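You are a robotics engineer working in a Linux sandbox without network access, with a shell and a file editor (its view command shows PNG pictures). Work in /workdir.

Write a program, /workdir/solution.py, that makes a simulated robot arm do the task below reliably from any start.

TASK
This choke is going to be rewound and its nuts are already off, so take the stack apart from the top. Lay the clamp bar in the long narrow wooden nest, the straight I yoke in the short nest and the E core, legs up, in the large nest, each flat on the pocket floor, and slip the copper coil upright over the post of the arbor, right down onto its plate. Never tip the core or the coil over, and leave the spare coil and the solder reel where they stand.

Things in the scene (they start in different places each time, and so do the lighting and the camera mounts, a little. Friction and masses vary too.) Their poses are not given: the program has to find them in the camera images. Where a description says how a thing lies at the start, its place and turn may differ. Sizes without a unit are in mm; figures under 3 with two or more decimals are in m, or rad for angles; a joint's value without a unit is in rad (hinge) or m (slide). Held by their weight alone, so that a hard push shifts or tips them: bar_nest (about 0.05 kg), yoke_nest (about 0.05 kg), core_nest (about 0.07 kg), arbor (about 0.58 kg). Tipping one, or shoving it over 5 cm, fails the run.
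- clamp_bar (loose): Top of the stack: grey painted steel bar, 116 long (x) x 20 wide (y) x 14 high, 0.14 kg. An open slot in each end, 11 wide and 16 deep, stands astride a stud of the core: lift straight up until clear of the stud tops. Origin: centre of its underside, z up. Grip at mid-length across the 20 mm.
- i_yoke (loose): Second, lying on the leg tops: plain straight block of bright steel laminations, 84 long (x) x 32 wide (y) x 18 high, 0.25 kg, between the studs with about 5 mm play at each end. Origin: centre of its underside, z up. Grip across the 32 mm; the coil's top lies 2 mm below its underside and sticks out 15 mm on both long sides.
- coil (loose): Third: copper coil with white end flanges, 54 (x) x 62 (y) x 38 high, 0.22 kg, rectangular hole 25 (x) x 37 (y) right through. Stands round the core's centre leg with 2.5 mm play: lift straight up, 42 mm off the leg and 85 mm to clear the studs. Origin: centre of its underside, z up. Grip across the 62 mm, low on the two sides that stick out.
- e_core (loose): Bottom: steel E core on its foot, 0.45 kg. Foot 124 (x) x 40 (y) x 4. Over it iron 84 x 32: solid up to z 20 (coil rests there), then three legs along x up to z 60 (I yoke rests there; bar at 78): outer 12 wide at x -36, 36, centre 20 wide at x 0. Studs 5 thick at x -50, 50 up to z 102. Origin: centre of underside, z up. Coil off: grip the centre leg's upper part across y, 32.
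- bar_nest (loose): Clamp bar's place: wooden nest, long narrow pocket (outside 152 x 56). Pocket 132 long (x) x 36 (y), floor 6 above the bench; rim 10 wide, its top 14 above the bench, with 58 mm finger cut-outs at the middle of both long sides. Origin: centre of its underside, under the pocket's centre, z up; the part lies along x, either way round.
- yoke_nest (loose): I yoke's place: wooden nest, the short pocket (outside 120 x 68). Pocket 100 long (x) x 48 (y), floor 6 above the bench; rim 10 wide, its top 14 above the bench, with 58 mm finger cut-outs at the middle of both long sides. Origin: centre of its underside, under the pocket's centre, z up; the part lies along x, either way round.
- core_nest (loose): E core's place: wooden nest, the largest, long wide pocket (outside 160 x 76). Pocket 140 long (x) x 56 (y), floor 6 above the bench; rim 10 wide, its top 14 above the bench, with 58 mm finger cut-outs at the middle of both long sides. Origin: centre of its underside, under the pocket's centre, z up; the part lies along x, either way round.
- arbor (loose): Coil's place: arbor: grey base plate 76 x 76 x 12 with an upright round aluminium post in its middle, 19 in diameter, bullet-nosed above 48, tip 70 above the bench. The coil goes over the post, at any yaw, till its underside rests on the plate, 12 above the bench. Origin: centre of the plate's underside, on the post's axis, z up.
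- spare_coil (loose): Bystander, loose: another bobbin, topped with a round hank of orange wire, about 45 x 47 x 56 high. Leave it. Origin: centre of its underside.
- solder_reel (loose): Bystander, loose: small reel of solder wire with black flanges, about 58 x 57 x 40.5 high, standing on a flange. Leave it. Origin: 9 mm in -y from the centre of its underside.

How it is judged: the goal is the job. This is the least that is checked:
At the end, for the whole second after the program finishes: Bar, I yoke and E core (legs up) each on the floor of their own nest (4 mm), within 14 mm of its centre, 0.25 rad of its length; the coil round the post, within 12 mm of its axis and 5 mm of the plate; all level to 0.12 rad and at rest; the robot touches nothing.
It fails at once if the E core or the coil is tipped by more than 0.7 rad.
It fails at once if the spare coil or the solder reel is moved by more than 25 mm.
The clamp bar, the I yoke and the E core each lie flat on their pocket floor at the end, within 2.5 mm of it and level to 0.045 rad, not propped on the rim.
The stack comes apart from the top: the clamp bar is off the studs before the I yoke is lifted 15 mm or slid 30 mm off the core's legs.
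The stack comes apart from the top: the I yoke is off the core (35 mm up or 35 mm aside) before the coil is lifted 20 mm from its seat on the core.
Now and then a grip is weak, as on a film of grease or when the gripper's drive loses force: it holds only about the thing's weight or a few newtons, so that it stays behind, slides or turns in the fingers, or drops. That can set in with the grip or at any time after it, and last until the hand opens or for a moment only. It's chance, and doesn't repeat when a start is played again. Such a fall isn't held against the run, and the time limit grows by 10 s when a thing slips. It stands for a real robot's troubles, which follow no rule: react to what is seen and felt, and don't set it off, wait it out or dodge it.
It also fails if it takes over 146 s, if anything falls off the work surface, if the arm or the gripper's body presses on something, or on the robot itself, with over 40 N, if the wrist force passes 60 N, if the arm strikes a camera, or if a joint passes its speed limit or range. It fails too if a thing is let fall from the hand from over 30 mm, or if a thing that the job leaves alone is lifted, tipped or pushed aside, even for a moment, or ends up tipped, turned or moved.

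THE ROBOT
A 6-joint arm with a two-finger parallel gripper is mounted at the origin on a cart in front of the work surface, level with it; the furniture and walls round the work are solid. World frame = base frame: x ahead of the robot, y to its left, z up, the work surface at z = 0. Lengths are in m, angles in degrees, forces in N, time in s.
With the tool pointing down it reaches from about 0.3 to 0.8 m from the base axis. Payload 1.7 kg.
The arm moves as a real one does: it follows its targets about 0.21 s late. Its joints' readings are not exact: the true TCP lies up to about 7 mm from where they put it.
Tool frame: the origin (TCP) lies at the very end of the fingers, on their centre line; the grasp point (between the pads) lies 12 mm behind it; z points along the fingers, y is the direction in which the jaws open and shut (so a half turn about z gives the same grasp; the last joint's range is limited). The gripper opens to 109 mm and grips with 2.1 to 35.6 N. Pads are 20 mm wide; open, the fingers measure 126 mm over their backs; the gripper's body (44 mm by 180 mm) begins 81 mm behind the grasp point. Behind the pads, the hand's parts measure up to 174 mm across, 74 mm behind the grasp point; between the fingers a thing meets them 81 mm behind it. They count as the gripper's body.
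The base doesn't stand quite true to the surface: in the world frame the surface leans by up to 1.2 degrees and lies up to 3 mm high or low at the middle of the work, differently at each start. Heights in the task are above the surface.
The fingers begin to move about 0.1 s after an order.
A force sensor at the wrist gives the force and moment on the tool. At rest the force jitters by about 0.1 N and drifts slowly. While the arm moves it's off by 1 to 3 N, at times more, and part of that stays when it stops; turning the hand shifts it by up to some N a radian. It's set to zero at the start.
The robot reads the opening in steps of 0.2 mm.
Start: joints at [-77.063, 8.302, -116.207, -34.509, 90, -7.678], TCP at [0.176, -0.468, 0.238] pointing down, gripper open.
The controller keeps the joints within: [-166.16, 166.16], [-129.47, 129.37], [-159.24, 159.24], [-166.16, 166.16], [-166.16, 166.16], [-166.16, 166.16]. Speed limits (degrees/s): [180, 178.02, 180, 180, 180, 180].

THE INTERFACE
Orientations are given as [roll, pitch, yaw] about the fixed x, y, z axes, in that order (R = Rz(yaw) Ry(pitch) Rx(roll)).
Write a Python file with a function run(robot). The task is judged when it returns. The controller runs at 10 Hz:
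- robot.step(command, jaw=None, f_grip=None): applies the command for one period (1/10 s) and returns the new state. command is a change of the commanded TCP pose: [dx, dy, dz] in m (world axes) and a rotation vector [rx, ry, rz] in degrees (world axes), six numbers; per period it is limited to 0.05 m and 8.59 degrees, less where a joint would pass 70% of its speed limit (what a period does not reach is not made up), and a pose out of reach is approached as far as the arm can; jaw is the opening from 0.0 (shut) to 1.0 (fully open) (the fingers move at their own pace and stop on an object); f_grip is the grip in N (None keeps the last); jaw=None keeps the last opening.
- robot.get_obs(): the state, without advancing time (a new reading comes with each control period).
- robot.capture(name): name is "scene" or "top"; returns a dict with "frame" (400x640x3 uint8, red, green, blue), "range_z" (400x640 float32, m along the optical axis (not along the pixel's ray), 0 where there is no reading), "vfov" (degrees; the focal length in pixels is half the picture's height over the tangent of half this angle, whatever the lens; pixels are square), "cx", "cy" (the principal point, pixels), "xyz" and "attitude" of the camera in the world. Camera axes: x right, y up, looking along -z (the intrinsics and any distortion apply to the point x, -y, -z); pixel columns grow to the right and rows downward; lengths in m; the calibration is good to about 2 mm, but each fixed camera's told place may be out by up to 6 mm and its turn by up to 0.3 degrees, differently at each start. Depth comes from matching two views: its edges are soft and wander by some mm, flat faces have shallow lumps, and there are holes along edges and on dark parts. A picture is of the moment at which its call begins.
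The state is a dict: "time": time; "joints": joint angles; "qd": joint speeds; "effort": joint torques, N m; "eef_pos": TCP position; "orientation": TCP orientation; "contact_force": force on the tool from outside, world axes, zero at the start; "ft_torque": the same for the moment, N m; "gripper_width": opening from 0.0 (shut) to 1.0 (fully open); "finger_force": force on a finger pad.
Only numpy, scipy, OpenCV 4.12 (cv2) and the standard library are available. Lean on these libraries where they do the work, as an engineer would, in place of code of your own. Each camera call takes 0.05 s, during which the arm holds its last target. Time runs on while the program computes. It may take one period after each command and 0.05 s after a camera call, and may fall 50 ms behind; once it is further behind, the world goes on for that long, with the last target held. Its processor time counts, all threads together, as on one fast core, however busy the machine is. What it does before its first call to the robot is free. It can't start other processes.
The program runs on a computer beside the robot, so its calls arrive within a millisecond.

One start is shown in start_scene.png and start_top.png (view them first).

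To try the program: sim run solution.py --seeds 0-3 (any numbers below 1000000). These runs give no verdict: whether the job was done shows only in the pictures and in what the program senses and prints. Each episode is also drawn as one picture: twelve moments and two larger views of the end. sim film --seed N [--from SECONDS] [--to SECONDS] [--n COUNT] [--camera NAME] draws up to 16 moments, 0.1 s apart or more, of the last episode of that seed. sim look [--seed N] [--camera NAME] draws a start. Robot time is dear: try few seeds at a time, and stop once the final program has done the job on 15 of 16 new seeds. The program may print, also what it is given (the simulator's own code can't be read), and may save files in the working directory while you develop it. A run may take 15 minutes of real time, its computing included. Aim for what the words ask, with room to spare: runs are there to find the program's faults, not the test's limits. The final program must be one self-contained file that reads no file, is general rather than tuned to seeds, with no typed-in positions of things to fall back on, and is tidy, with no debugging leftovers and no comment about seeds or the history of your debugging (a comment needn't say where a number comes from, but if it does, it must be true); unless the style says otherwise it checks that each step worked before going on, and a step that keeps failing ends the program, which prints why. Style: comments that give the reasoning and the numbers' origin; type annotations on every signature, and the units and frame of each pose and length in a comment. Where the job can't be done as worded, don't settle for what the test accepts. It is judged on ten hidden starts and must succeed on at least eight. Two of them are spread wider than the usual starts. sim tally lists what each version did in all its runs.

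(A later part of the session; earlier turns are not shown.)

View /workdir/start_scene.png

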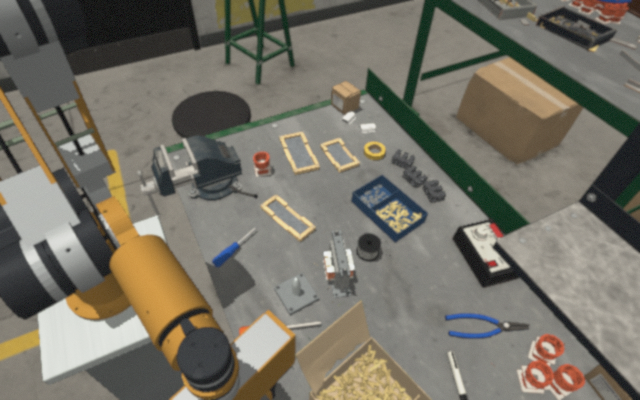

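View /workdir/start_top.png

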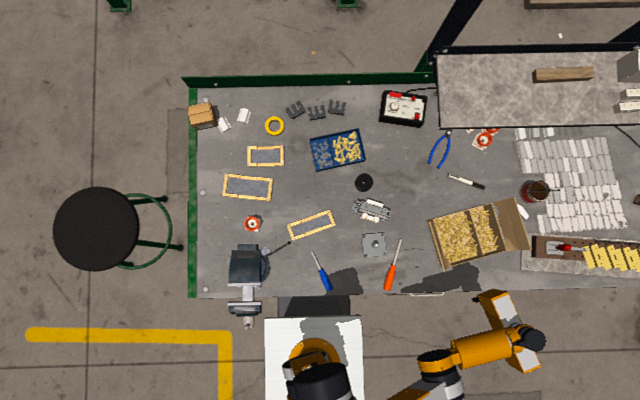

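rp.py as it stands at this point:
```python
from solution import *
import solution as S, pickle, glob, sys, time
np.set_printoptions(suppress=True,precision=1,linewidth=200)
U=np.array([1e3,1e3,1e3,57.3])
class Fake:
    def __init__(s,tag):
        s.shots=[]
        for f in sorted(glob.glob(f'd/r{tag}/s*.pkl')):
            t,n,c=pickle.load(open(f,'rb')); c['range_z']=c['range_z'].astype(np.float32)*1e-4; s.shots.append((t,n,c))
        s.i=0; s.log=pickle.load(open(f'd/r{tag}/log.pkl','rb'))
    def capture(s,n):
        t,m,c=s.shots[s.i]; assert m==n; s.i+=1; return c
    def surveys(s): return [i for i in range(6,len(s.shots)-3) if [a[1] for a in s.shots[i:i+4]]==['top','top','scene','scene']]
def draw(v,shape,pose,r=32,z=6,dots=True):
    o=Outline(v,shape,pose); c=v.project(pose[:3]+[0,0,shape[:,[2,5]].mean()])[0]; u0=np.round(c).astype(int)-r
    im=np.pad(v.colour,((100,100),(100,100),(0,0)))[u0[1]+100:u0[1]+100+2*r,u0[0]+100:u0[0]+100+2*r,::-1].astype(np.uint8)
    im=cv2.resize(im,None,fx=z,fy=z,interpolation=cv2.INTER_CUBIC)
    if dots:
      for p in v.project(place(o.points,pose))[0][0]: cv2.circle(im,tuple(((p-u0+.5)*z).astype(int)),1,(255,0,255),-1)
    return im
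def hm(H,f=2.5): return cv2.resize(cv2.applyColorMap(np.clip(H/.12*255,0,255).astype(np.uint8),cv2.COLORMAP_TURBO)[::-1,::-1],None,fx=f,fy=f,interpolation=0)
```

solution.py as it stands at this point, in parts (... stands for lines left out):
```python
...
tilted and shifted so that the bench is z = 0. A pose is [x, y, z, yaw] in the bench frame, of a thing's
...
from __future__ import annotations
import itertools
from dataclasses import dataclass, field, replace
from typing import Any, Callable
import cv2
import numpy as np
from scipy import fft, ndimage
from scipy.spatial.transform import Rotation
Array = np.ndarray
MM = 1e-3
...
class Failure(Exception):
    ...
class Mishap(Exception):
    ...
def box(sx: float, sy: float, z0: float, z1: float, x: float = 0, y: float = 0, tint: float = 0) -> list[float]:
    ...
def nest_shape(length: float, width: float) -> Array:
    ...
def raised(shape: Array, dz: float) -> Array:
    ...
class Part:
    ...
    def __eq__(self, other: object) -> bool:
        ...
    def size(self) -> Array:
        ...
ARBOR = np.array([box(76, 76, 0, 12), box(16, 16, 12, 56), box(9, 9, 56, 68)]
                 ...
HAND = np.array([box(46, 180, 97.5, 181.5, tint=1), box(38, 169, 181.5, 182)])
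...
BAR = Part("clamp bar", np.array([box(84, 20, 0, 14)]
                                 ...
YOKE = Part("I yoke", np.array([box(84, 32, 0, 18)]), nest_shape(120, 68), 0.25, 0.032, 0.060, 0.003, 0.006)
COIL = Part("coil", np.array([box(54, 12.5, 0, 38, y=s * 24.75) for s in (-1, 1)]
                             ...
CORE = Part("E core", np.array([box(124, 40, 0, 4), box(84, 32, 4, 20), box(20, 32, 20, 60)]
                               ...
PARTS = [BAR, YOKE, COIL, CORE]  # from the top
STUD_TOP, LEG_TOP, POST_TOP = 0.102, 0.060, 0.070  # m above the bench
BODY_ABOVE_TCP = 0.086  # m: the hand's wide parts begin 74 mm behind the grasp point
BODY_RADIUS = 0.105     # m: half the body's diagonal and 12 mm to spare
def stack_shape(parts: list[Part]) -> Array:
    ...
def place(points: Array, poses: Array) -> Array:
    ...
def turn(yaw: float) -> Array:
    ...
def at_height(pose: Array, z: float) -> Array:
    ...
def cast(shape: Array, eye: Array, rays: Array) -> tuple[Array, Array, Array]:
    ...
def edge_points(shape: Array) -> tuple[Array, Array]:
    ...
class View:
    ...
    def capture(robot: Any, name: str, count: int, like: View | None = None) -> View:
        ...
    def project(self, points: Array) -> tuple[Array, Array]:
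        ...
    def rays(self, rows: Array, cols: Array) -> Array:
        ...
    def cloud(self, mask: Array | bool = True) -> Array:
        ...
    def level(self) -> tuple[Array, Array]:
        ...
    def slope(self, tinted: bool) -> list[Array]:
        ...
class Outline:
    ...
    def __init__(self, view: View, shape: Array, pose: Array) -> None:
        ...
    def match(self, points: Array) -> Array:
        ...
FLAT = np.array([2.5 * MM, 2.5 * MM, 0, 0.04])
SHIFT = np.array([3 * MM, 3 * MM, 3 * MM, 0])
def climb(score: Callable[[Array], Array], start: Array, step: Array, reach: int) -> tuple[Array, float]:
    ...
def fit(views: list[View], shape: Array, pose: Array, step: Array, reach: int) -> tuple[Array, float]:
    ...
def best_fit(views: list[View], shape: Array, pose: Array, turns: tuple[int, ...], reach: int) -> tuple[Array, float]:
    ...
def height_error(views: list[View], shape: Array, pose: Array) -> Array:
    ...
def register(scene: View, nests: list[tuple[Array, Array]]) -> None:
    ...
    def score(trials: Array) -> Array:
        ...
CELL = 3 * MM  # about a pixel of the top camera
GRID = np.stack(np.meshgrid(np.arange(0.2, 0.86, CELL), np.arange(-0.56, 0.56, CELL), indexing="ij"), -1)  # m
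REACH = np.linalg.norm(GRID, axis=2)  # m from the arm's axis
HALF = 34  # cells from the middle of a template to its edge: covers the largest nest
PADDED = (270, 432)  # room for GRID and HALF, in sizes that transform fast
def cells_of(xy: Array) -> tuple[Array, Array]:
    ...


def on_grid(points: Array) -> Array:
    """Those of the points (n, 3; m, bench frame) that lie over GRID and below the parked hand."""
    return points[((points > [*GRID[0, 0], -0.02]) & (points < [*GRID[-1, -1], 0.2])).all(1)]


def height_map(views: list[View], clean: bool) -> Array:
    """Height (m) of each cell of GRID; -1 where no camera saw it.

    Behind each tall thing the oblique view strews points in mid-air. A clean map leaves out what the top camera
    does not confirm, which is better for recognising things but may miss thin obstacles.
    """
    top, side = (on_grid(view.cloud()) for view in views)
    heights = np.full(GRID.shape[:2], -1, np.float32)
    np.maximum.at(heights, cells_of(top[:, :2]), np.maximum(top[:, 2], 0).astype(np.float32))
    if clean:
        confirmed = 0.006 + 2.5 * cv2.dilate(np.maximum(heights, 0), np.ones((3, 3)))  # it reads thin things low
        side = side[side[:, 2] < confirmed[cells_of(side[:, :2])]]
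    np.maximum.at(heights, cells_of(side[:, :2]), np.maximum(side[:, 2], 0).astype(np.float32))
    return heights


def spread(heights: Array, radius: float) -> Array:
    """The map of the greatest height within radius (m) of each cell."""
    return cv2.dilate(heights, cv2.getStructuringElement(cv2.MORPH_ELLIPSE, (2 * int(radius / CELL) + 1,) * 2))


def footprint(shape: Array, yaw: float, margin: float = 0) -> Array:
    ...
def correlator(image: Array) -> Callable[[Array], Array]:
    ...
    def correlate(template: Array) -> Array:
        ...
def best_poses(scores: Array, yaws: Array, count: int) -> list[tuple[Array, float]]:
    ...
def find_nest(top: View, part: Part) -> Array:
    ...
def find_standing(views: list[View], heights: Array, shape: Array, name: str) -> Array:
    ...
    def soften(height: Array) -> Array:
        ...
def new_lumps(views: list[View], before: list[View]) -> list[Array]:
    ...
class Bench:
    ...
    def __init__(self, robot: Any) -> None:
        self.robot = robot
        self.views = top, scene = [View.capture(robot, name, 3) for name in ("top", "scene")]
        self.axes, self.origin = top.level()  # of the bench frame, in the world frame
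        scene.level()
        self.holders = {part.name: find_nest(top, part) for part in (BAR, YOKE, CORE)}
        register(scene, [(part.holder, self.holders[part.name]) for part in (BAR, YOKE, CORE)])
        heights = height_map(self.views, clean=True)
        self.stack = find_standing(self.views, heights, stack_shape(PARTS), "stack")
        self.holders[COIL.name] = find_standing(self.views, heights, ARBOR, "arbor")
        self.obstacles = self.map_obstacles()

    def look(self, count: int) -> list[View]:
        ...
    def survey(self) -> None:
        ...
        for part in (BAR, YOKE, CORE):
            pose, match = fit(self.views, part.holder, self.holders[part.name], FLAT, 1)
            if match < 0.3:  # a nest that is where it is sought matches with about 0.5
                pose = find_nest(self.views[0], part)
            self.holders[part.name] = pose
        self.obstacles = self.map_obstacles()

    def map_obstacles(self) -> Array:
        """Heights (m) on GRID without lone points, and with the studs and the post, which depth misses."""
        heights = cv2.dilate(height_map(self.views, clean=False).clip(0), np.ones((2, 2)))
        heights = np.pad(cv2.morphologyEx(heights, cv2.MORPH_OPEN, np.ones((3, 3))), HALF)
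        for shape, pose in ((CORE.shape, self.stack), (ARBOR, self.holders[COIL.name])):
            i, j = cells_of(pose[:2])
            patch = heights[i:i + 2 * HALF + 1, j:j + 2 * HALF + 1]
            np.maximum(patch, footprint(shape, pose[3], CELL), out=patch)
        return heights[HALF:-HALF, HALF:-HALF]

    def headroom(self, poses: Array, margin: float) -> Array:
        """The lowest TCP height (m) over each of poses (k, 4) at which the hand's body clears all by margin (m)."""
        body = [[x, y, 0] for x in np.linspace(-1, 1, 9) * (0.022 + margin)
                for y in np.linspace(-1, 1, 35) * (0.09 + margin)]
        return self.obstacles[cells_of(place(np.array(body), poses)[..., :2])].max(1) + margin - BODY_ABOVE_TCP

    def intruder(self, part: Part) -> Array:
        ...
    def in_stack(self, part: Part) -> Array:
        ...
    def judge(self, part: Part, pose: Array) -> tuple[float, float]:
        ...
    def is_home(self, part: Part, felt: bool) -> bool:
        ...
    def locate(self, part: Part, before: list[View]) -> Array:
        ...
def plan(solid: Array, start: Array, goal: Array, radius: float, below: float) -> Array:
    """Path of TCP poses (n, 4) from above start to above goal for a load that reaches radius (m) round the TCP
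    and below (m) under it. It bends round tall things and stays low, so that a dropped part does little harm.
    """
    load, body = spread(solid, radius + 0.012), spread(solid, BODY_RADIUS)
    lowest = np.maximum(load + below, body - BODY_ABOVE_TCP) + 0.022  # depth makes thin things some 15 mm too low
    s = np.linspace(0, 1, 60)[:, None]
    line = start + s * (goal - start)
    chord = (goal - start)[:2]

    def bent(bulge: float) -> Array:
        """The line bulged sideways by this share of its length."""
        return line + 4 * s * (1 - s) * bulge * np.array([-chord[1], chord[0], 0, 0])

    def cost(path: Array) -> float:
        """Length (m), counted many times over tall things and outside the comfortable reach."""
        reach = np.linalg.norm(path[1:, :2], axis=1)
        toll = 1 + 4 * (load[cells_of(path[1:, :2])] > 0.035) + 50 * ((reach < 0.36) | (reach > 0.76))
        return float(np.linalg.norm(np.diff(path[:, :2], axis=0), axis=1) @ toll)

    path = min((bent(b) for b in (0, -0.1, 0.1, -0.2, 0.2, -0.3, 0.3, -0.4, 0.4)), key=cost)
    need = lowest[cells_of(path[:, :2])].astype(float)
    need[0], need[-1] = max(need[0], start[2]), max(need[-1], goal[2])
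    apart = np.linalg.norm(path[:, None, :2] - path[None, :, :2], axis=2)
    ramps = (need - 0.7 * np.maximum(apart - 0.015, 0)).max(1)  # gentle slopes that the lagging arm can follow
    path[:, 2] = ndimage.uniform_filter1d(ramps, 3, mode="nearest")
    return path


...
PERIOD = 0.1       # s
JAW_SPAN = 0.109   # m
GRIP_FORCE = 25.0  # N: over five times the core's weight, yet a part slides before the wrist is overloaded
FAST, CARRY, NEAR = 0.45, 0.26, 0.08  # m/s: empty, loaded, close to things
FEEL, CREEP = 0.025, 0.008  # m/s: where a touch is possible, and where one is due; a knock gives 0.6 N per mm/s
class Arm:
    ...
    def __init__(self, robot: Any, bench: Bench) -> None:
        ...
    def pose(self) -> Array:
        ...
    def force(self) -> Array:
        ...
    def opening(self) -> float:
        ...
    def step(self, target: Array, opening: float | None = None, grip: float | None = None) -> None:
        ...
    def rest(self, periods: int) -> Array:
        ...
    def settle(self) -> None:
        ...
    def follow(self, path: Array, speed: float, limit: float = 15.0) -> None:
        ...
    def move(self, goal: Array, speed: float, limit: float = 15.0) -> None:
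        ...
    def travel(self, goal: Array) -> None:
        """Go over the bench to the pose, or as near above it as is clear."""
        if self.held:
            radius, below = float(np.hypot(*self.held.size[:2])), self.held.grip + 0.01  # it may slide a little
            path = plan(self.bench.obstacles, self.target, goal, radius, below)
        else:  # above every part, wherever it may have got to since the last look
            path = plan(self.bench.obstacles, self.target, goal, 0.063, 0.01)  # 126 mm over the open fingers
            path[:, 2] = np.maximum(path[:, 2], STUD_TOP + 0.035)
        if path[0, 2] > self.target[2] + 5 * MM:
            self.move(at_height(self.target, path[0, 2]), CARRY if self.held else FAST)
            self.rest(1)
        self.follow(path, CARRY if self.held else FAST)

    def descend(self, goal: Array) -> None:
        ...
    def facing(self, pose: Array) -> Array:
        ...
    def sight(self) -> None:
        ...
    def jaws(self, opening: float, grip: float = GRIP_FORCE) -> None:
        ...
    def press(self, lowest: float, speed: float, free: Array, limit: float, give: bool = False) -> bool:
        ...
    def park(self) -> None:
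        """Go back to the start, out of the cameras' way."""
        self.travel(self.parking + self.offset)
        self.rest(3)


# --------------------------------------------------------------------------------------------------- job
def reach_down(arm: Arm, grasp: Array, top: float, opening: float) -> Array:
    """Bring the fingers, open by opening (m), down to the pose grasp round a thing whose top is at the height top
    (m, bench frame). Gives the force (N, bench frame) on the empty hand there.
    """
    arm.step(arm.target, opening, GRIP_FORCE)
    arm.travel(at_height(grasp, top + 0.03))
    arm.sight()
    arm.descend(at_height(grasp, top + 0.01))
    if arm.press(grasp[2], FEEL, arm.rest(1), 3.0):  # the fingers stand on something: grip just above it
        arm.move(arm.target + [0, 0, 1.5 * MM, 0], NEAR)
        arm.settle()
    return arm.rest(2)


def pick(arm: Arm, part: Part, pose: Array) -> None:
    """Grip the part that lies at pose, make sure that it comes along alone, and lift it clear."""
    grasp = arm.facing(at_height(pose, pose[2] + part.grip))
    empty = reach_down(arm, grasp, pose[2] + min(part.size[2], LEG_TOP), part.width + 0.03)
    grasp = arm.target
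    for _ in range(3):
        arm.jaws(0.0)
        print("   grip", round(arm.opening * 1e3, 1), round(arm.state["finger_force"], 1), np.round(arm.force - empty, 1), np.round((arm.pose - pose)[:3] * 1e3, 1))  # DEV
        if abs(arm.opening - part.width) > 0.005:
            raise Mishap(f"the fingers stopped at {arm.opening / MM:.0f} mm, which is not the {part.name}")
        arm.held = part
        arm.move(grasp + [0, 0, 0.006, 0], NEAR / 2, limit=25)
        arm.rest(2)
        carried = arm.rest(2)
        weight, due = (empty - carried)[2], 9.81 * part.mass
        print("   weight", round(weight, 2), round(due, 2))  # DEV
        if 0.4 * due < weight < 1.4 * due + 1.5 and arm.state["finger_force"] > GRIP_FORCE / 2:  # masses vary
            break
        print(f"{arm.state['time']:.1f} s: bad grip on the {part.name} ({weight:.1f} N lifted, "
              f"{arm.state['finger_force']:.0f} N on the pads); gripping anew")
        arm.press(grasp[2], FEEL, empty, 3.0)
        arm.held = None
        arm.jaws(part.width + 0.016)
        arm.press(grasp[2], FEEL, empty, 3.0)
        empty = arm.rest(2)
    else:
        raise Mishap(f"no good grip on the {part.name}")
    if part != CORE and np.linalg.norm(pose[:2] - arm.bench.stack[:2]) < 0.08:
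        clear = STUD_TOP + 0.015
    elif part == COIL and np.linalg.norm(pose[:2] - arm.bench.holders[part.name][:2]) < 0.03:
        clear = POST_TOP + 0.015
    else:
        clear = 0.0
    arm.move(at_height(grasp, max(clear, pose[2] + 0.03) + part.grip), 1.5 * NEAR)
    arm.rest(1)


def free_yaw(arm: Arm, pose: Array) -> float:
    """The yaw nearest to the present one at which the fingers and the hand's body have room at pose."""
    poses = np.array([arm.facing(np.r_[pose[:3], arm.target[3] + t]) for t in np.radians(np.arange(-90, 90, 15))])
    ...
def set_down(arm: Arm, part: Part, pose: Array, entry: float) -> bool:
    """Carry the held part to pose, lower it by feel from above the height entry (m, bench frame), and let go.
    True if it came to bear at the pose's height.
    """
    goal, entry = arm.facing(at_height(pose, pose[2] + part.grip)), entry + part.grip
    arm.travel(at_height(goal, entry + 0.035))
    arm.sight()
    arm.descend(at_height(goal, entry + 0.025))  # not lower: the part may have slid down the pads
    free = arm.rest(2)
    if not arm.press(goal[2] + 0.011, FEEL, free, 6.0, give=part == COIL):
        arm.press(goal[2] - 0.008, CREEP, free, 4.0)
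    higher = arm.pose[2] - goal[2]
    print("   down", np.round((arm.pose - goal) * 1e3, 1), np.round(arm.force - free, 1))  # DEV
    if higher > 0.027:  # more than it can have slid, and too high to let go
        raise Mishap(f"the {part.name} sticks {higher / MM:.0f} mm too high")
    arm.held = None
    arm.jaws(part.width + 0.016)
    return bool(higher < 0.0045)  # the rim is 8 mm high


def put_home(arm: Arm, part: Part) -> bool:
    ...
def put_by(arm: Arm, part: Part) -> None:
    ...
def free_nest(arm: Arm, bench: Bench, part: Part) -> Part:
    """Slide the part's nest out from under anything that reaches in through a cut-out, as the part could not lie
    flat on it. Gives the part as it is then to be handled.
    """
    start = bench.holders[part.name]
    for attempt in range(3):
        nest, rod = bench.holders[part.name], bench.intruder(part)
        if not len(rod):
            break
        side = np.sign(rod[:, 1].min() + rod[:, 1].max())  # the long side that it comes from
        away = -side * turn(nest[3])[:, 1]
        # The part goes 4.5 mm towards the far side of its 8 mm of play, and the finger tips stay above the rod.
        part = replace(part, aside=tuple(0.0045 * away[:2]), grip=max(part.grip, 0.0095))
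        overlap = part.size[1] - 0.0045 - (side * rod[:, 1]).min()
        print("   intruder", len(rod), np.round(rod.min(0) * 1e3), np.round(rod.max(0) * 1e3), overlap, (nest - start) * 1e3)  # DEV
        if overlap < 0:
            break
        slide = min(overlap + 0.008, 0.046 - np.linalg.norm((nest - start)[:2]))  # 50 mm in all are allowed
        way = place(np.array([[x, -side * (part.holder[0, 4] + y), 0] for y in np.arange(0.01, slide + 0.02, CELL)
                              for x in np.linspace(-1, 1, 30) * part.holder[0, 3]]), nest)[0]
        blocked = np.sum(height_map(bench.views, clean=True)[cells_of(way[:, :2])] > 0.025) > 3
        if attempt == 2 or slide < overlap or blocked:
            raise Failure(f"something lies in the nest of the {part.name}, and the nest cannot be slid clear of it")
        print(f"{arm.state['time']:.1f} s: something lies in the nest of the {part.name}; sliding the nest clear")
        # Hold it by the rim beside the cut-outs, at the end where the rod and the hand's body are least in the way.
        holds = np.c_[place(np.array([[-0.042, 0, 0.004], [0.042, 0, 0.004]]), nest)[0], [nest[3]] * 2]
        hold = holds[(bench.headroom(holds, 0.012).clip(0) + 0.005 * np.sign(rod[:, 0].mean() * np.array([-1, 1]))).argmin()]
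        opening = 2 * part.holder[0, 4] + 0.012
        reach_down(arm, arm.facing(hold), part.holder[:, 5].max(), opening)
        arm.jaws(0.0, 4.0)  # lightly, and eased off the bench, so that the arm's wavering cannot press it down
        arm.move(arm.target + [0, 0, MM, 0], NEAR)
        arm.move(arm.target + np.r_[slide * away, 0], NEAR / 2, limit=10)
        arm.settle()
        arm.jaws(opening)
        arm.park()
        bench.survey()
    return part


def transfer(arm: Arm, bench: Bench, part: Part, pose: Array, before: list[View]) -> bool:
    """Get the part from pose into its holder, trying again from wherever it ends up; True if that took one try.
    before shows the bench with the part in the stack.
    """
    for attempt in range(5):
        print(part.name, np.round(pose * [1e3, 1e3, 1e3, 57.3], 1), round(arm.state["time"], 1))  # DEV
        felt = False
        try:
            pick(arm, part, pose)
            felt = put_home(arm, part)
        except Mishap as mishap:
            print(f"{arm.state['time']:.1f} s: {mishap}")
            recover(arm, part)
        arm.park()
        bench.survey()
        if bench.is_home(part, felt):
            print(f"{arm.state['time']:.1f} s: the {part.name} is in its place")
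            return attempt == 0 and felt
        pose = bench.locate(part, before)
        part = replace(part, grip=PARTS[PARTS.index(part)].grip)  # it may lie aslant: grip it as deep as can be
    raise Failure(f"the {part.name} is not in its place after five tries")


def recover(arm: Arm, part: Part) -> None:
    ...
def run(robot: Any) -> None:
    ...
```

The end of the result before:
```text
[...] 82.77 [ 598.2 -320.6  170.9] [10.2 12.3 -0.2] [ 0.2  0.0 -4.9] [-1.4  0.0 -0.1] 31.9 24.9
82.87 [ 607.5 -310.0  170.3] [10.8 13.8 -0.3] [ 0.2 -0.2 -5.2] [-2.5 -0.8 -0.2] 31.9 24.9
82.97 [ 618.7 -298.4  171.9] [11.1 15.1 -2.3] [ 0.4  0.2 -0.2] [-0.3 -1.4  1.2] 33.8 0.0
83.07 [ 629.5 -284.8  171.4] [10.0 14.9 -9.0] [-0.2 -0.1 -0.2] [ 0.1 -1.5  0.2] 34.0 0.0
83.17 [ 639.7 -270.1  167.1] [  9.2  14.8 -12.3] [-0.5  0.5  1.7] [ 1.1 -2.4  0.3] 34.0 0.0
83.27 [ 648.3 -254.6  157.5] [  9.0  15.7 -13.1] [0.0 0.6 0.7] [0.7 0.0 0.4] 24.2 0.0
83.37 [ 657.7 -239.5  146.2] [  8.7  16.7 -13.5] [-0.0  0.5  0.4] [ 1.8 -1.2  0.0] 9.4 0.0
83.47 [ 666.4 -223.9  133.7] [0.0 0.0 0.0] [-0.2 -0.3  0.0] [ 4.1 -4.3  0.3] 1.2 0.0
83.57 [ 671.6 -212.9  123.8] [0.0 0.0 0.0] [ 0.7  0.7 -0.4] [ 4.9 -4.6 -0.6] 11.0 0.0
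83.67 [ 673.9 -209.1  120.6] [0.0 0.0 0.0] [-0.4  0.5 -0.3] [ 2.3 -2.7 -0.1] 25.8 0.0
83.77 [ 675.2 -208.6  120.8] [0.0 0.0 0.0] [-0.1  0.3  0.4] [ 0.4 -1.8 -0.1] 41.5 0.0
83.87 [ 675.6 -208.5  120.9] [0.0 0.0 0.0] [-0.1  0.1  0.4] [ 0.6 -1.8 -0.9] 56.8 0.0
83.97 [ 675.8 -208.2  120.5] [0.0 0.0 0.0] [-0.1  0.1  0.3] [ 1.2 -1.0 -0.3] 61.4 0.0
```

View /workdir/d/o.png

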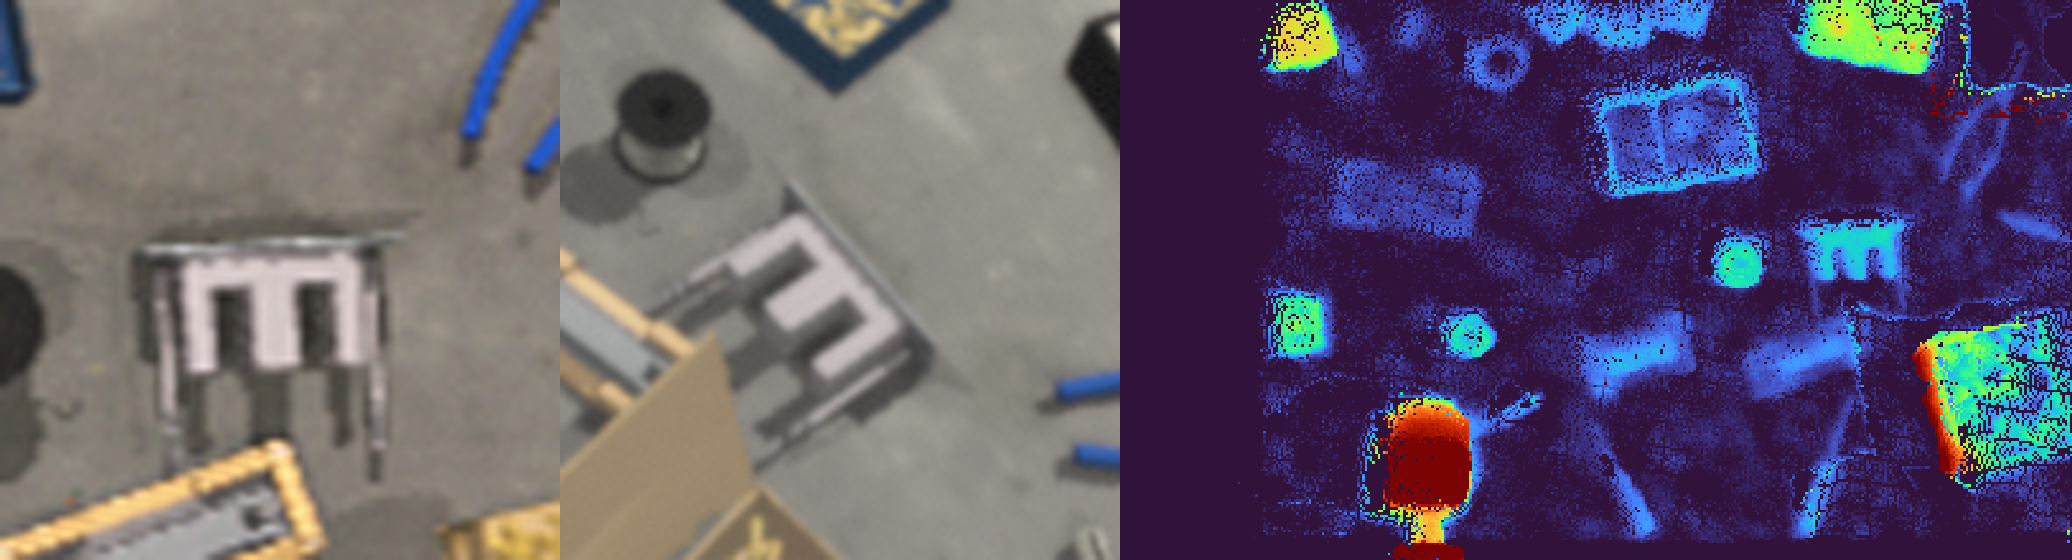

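```bash
cd /workdir; python3 - <<'E'
exec(open('ed.py').read())
between("def height_map(","def spread(",'''def height_map(views: list[View], doubt: float = np.inf) -> Array:
    """Height (m) of each cell of GRID; -1 where no camera saw it.

    Behind each tall thing the oblique view strews points in mid-air, so up to the height doubt (m) its points count
    only where the top camera confirms them.
    """
    top, side = (on_grid(view.cloud()) for view in views)
    heights = np.full(GRID.shape[:2], -1, np.float32)
    np.maximum.at(heights, cells_of(top[:, :2]), top[:, 2].clip(0).astype(np.float32))
    confirmed = 0.006 + 2.5 * cv2.dilate(heights.clip(0), np.ones((3, 3)))  # it reads thin things far too low
    side = side[(side[:, 2] < confirmed[cells_of(side[:, :2])]) | (side[:, 2] > doubt)]
    np.maximum.at(heights, cells_of(side[:, :2]), side[:, 2].clip(0).astype(np.float32))
    return heights


def stamp(shape: Array, pose: Array, margin: float) -> Array:
    """A map of the heights (m) of the shape at pose alone, widened by margin (m)."""
    heights, (i, j) = np.zeros(np.add(GRID.shape[:2], 2 * HALF), np.float32), cells_of(pose[:2])
    heights[i:i + 2 * HALF + 1, j:j + 2 * HALF + 1] = footprint(raised(shape, pose[2]), pose[3], margin)
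    return heights[HALF:-HALF, HALF:-HALF]


''')
rep("height_map(self.views, clean=True)","height_map(self.views)")
rep("height_map(bench.views, clean=True)","bench.obstacles")
between("    def map_obstacles(","    def headroom(",'''    def map_obstacles(self) -> Array:
        """Heights (m) on GRID without lone points, and with the studs and the post, which depth misses."""
        heights = cv2.dilate(height_map(self.views, doubt=STUD_TOP).clip(0), np.ones((2, 2)))
        return np.maximum.reduce([cv2.morphologyEx(heights, cv2.MORPH_OPEN, np.ones((3, 3))),
                                  stamp(CORE.shape, self.stack, CELL), stamp(ARBOR, self.holders[COIL.name], CELL)])

    def take_off_map(self, part: Part, pose: Array) -> None:
        """Forget the part at pose as an obstacle, now that it is in the hand, so that it can be carried low."""
        if part == CORE:
            self.obstacles[stamp(part.shape, pose, 0.012) > 0] = pose[2] + 0.01

''')
rep("    lowest = np.maximum(load + below, body - BODY_ABOVE_TCP) + 0.022  # depth makes thin things some 15 mm too low\n",
    "    lowest = np.maximum(load + np.minimum(0.3 * load, 0.012) + below, body - BODY_ABOVE_TCP) + 0.012  # depth reads low\n")
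between("    if arm.press(grasp[2], FEEL, arm.rest(1), 3.0):","def pick(",'''    empty = arm.rest(2)
    go_down(arm, grasp[2], empty)
    return empty


def go_down(arm: Arm, height: float, empty: Array) -> None:
    """Lower the open fingers by feel to height (m, bench frame), or to just above whatever they come to stand on."""
    arm.press(height, FEEL, empty, 3.0)
    for _ in range(3):
        if (arm.rest(1) - empty)[2] < 1.5:
            return
        arm.move(arm.target + [0, 0, MM, 0], NEAR, limit=40)
        arm.rest(2)


''')
rep('''        arm.press(grasp[2], FEEL, empty, 3.0)
        empty = arm.rest(2)
''','''        go_down(arm, grasp[2], empty)
''')
rep('''    if part != CORE and np.linalg.norm(pose[:2] - arm.bench.stack''','''    arm.bench.take_off_map(part, pose)
    if part != CORE and np.linalg.norm(pose[:2] - arm.bench.stack''')
rep("max(clear, pose[2] + 0.03) + part.grip","max(clear, pose[2] + 0.025) + part.grip")
rep("entry + 0.035","entry + 0.03")
rep('''        arm.press(goal[2] - 0.008, CREEP, free, 4.0)
''','''        arm.press(goal[2] - 0.008, CREEP, free, 4.0)
    if arm.pose[2] > goal[2] + SEATED:  # it may have turned in the fingers: a firmer push lays it level again
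        arm.press(goal[2], CREEP, free, 14.0, give=part == COIL)
''')
rep("    return bool(higher < 0.0045)  # the rim is 8 mm high","    return bool(higher < SEATED)")
rep("def reach_down(","SEATED = 0.0045  # m: a part that bears higher than due by less than this is on the floor; the rim is 8 mm high\n\n\ndef reach_down(")
rep('''        felt = False
''','''        felt = False
        if part == CORE:
            bench.stack = pose
        elif part == COIL and np.linalg.norm(pose[:2] - bench.holders[part.name][:2]) > 0.08:  # in plain view
            bench.holders[part.name] = fit(bench.views, ARBOR, bench.holders[part.name], FLAT, 3)[0]
''')
save()
E
cat > inj2.txt <<'E'


_put, _pick, seen = put_home, pick, set()
def pick(arm, part, pose):
    rng=np.random.default_rng(int(abs(arm.bench.stack[0])*1e5))
    first=('p',part.name) not in seen; seen.add(('p',part.name))
    arm.mode=getattr(arm,'mode',None) or int(rng.integers(1,3))
    if first and part==(BAR if arm.mode==1 else YOKE):
        _pick(arm,part,pose)
        # turn the part in the fingers by way of an off-centre weak grip
        return
    _pick(arm,part,pose)
def put_home(arm, part):
    if part==COIL and 'c' not in seen:
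        seen.add('c'); h=arm.bench.holders['coil']; e=ERR[int(abs(arm.bench.stack[0])*1e4)%len(ERR)]; print('INJECT arbor error',e)
        arm.bench.holders['coil']=h+np.r_[turn(arm.target[3])[:,0]*e,0]
        try: return _put(arm,part)
        finally: arm.bench.holders['coil']=h
    return _put(arm,part)
def pick(arm, part, pose):
    if part==BAR and 'b' not in seen:
        seen.add('b'); print('INJECT turn')
        _pick(arm,part,pose+np.r_[turn(pose[3])[:,0]*.004,0]); arm.move(arm.target+[0,0,.05,0],NEAR)
        arm.step(arm.target,0.0,2.1); arm.step(arm.target,0.0,2.1); arm.step(arm.target,0.0,2.1); arm.step(arm.target,0.0,25); return
    _pick(arm,part,pose)
E
(cat solution.py inj2.txt; echo "ERR=[.007]"; cat wrap.txt) > dev.py; sim run dev.py --seeds 44 | grep -vE "sight|weight|  stack" &
sleep 3; (cat solution.py inj2.txt; echo "ERR=[.014]"; cat wrap.txt) > dev2.py; sim run dev2.py --seeds 49 | grep -vE "sight|weight|  stack"; wait
```

```text
seed 49: ran (16.79 s, 2.09 s of it while the program computed)
  peaks (forces smoothed over 0.04 s; joint_speed as a share of its limit): {'wrist_N': 2.08, 'joint_speed': 0.43}
  printed:
    clamp bar [ 646.7 -305.6   78.   101.2] 2.4
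    INJECT turn
       grip 19.7 25.0 [ 0.1 -0.1  0.3] [ 0.1 -0.4  3.6]
    Stopped: the cameras do not find the hand
    tag 50357
seed 49 drawn, picture: /workdir/pics/film_45_49.png
1 run
seed 44: ran (95.52 s, 2.52 s of it while the program computed)
  peaks (forces smoothed over 0.04 s; joint_speed as a share of its limit): {'wrist_N': 14.65, 'joint_speed': 0.45}
  printed:
    clamp bar [ 628.9 -318.6   78.   110.3] 1.6
    INJECT turn
       grip 19.7 25.0 [-0.3  0.4  0. ] [-0.  -0.3  3.1]
       down [ 1.1 -0.5  1.3  0.3] [-4.4  3.  16. ]
       home [ 1.1 -4.2  6.   0.4] 0.35 0.99 -0.1
       play [3.8 6.1]
    19.8 s: the clamp bar is in its place
    I yoke [ 628.3 -318.6   60.   110.2] 19.8
       grip 31.9 25.0 [0.1 0.1 0. ] [-0.1 -0.3  3.1]
    26.9 s: the I yoke slipped out of the fingers
       home [-1.3 -2.8  6.   0.7] 0.14 0.01 -17.5
       guess [ 628.3 -318.6   60.   110.2] [ 619.  -318.9   60.   110.7] 0.39 0.91 -1.3
       guess [ 606.4 -321.5   58.2  105.8] [ 616.7 -309.8   58.2  109.9] 0.32 0.9 0.4
    I yoke [ 619.  -318.9   60.   110.7] 30.8
       grip 31.9 25.0 [0.1 0.1 0.2] [ 0.  -0.1  3.1]
       down [ 1.7  0.1  1.8 -0.1] [-2.9  0.  11. ]
       home [ 1.6 -1.9  6.  -2.3] 0.35 0.9 -2.3
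       play [5.6 4.7]
    50.4 s: the I yoke is in its place
    coil [ 627.8 -319.5   20.   109.7] 50.4
       grip 62.0 25.0 [0.3 0.1 0.1] [-0.2 -0.1  6.9]
    INJECT arbor error 0.007
       down [-0.1  4.3  1.6  0.4] [-2.8 -0.7 11.3]
       home [ 2.8 -4.2 12.  36.1] 0.53 0.71 -1.9
    74.7 s: the coil is in its place
    E core [ 628.3 -318.4    0.   109.7] 74.7
       grip 31.9 24.9 [-0.3  0.6  0.2] [-0.5  0.1 31.5]
       down [ 0.5 -0.2  0.2 -0. ] [-5.1  0.8 15.3]
       home [-0.6 -2.   6.   0.6] 0.26 0.65 -2.0
       play [6.1 6.2]
    93.5 s: the E core is in its place
       home [ 1.1 -4.4  6.   0.6] 0.35 0.97 0.0
       play [3.7 5.9]
       home [ 1.6 -2.   6.  -2.3] 0.35 0.94 -1.8
       play [5.4 4.7]
       home [ 2.8 -4.4 12.  36.3] 0.53 0.72 -1.9
    All four parts are in their places.
    tag 98114
seed 44 drawn, picture: /workdir/pics/film_44_44.png
1 run
```

```bash
cd /workdir; cat > t11.py <<'E'
from rp import *
J=[]
for d in sorted(glob.glob('d/r*')):
    tag=d[3:]; F=Fake(tag)
    if len(F.shots)<9: continue
    b=Bench(F); T=np.array([o['time'] for o in F.log]); out=[]
    i=6; off=np.zeros(4)
    while i<len(F.shots)-1:
        if F.shots[i+1][1]=='top': i+=4; continue
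        o=F.log[np.argmin(abs(T-F.shots[i][0]))]; F.i=i; i+=2; v=b.look(1)
        x=b.axes.T@Rotation.from_euler('xyz',o['orientation'],degrees=True).apply([1,0,0]); p=np.r_[b.axes.T@(o['eef_pos']-b.origin),np.arctan2(x[1],x[0])]
        q,m=fit(v,HAND,fit(v,HAND,p+off,SHIFT,3 if off.any() else 8)[0],SHIFT,1); off=q-p
        w=max(fit(v,HAND,q+dd,SHIFT,2)[1] for dd in np.array([[.016,0,0,0],[-.016,0,0,0],[0,.016,0,0],[0,-.016,0,0],[0,0,.016,0],[0,0,-.016,0]]))
        out.append('%.2f/%.2f'%(m,w))
        if m<.33 and len(J)<8: J.append(np.hstack([draw(v[0],HAND,q,60,4),draw(v[1],HAND,q,60,4)])); print('   ',tag,q*U,off*U,m)
    print(tag,*out)
while len(J)%2: J.append(J[0]*0)
cv2.imwrite('d/o.png',np.vstack([np.hstack(J[i:i+2]) for i in range(0,len(J),2)]))
E
python3 t11.py
```

View /workdir/d/o.png

```text
21086 0.46/0.30 0.45/0.40 0.44/0.28 0.42/0.37 0.46/0.26 0.36/0.34 0.45/0.26 0.46/0.27
    33258 [618.2 246.7  51.1  93.9] [-5.4 -1.7  1.7  0. ] 0.32352182
33258 0.45/0.31 0.45/0.37 0.45/0.26 0.49/0.33 0.32/0.29 0.44/0.30 0.46/0.28 0.38/0.30 0.43/0.29 0.46/0.28
    50357 [630.9 302.   51.  -71.7] [ 1.7 -6.4  3.7  0. ] 0.23460028
    50357 [631.1 302.2  50.8 -71.7] [ 1.9 -6.2  3.6  0. ] 0.2641751
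50357 0.47/0.31 0.23/0.20 0.26/0.24
55877 0.46/0.28 0.47/0.29 0.47/0.29 0.46/0.28 0.43/0.37 0.45/0.33 0.34/0.33 0.46/0.32
    57724 [654.6 202.4 112.4 -90.6] [ 2.8 -6.6 -1.9  0. ] 0.30582792
57724 0.45/0.31 0.41/0.30 0.44/0.29 0.38/0.23 0.36/0.33 0.43/0.26 0.43/0.33 0.31/0.24 0.43/0.27 0.36/0.30
58600 0.50/0.38 0.42/0.35 0.48/0.28 0.50/0.36 0.50/0.29 0.50/0.37 0.44/0.43 0.49/0.36 0.36/0.32
61948 0.52/0.47 0.39/0.34 0.52/0.45 0.35/0.29 0.53/0.46 0.54/0.49 0.51/0.47 0.37/0.23
62464 0.48/0.31 0.36/0.34 0.48/0.31 0.34/0.25 0.48/0.30 0.44/0.31 0.47/0.31 0.41/0.36
73576 0.51/0.44 0.35/0.32 0.48/0.30 0.50/0.44 0.51/0.31 0.49/0.31 0.49/0.30 0.50/0.30 0.49/0.30 0.50/0.45 0.40/0.34 0.52/0.47 0.48/0.39
86229 0.52/0.43 0.38/0.38 0.52/0.42 0.41/0.36 0.43/0.36 0.43/0.36 0.42/0.36 0.52/0.43 0.53/0.47 0.52/0.43 0.37/0.34
    92083 [609.2 175.6  80.4 -84.2] [-3.  -7.7 -2.4  0. ] 0.3245958
92083 0.42/0.27 0.48/0.28 0.44/0.28 0.39/0.33 0.42/0.27 0.39/0.32 0.44/0.27 0.32/0.26
98114 0.52/0.35 0.45/0.36 0.52/0.35 0.54/0.33 0.40/0.37 0.53/0.34 0.38/0.32 0.51/0.34 0.44/0.36
```

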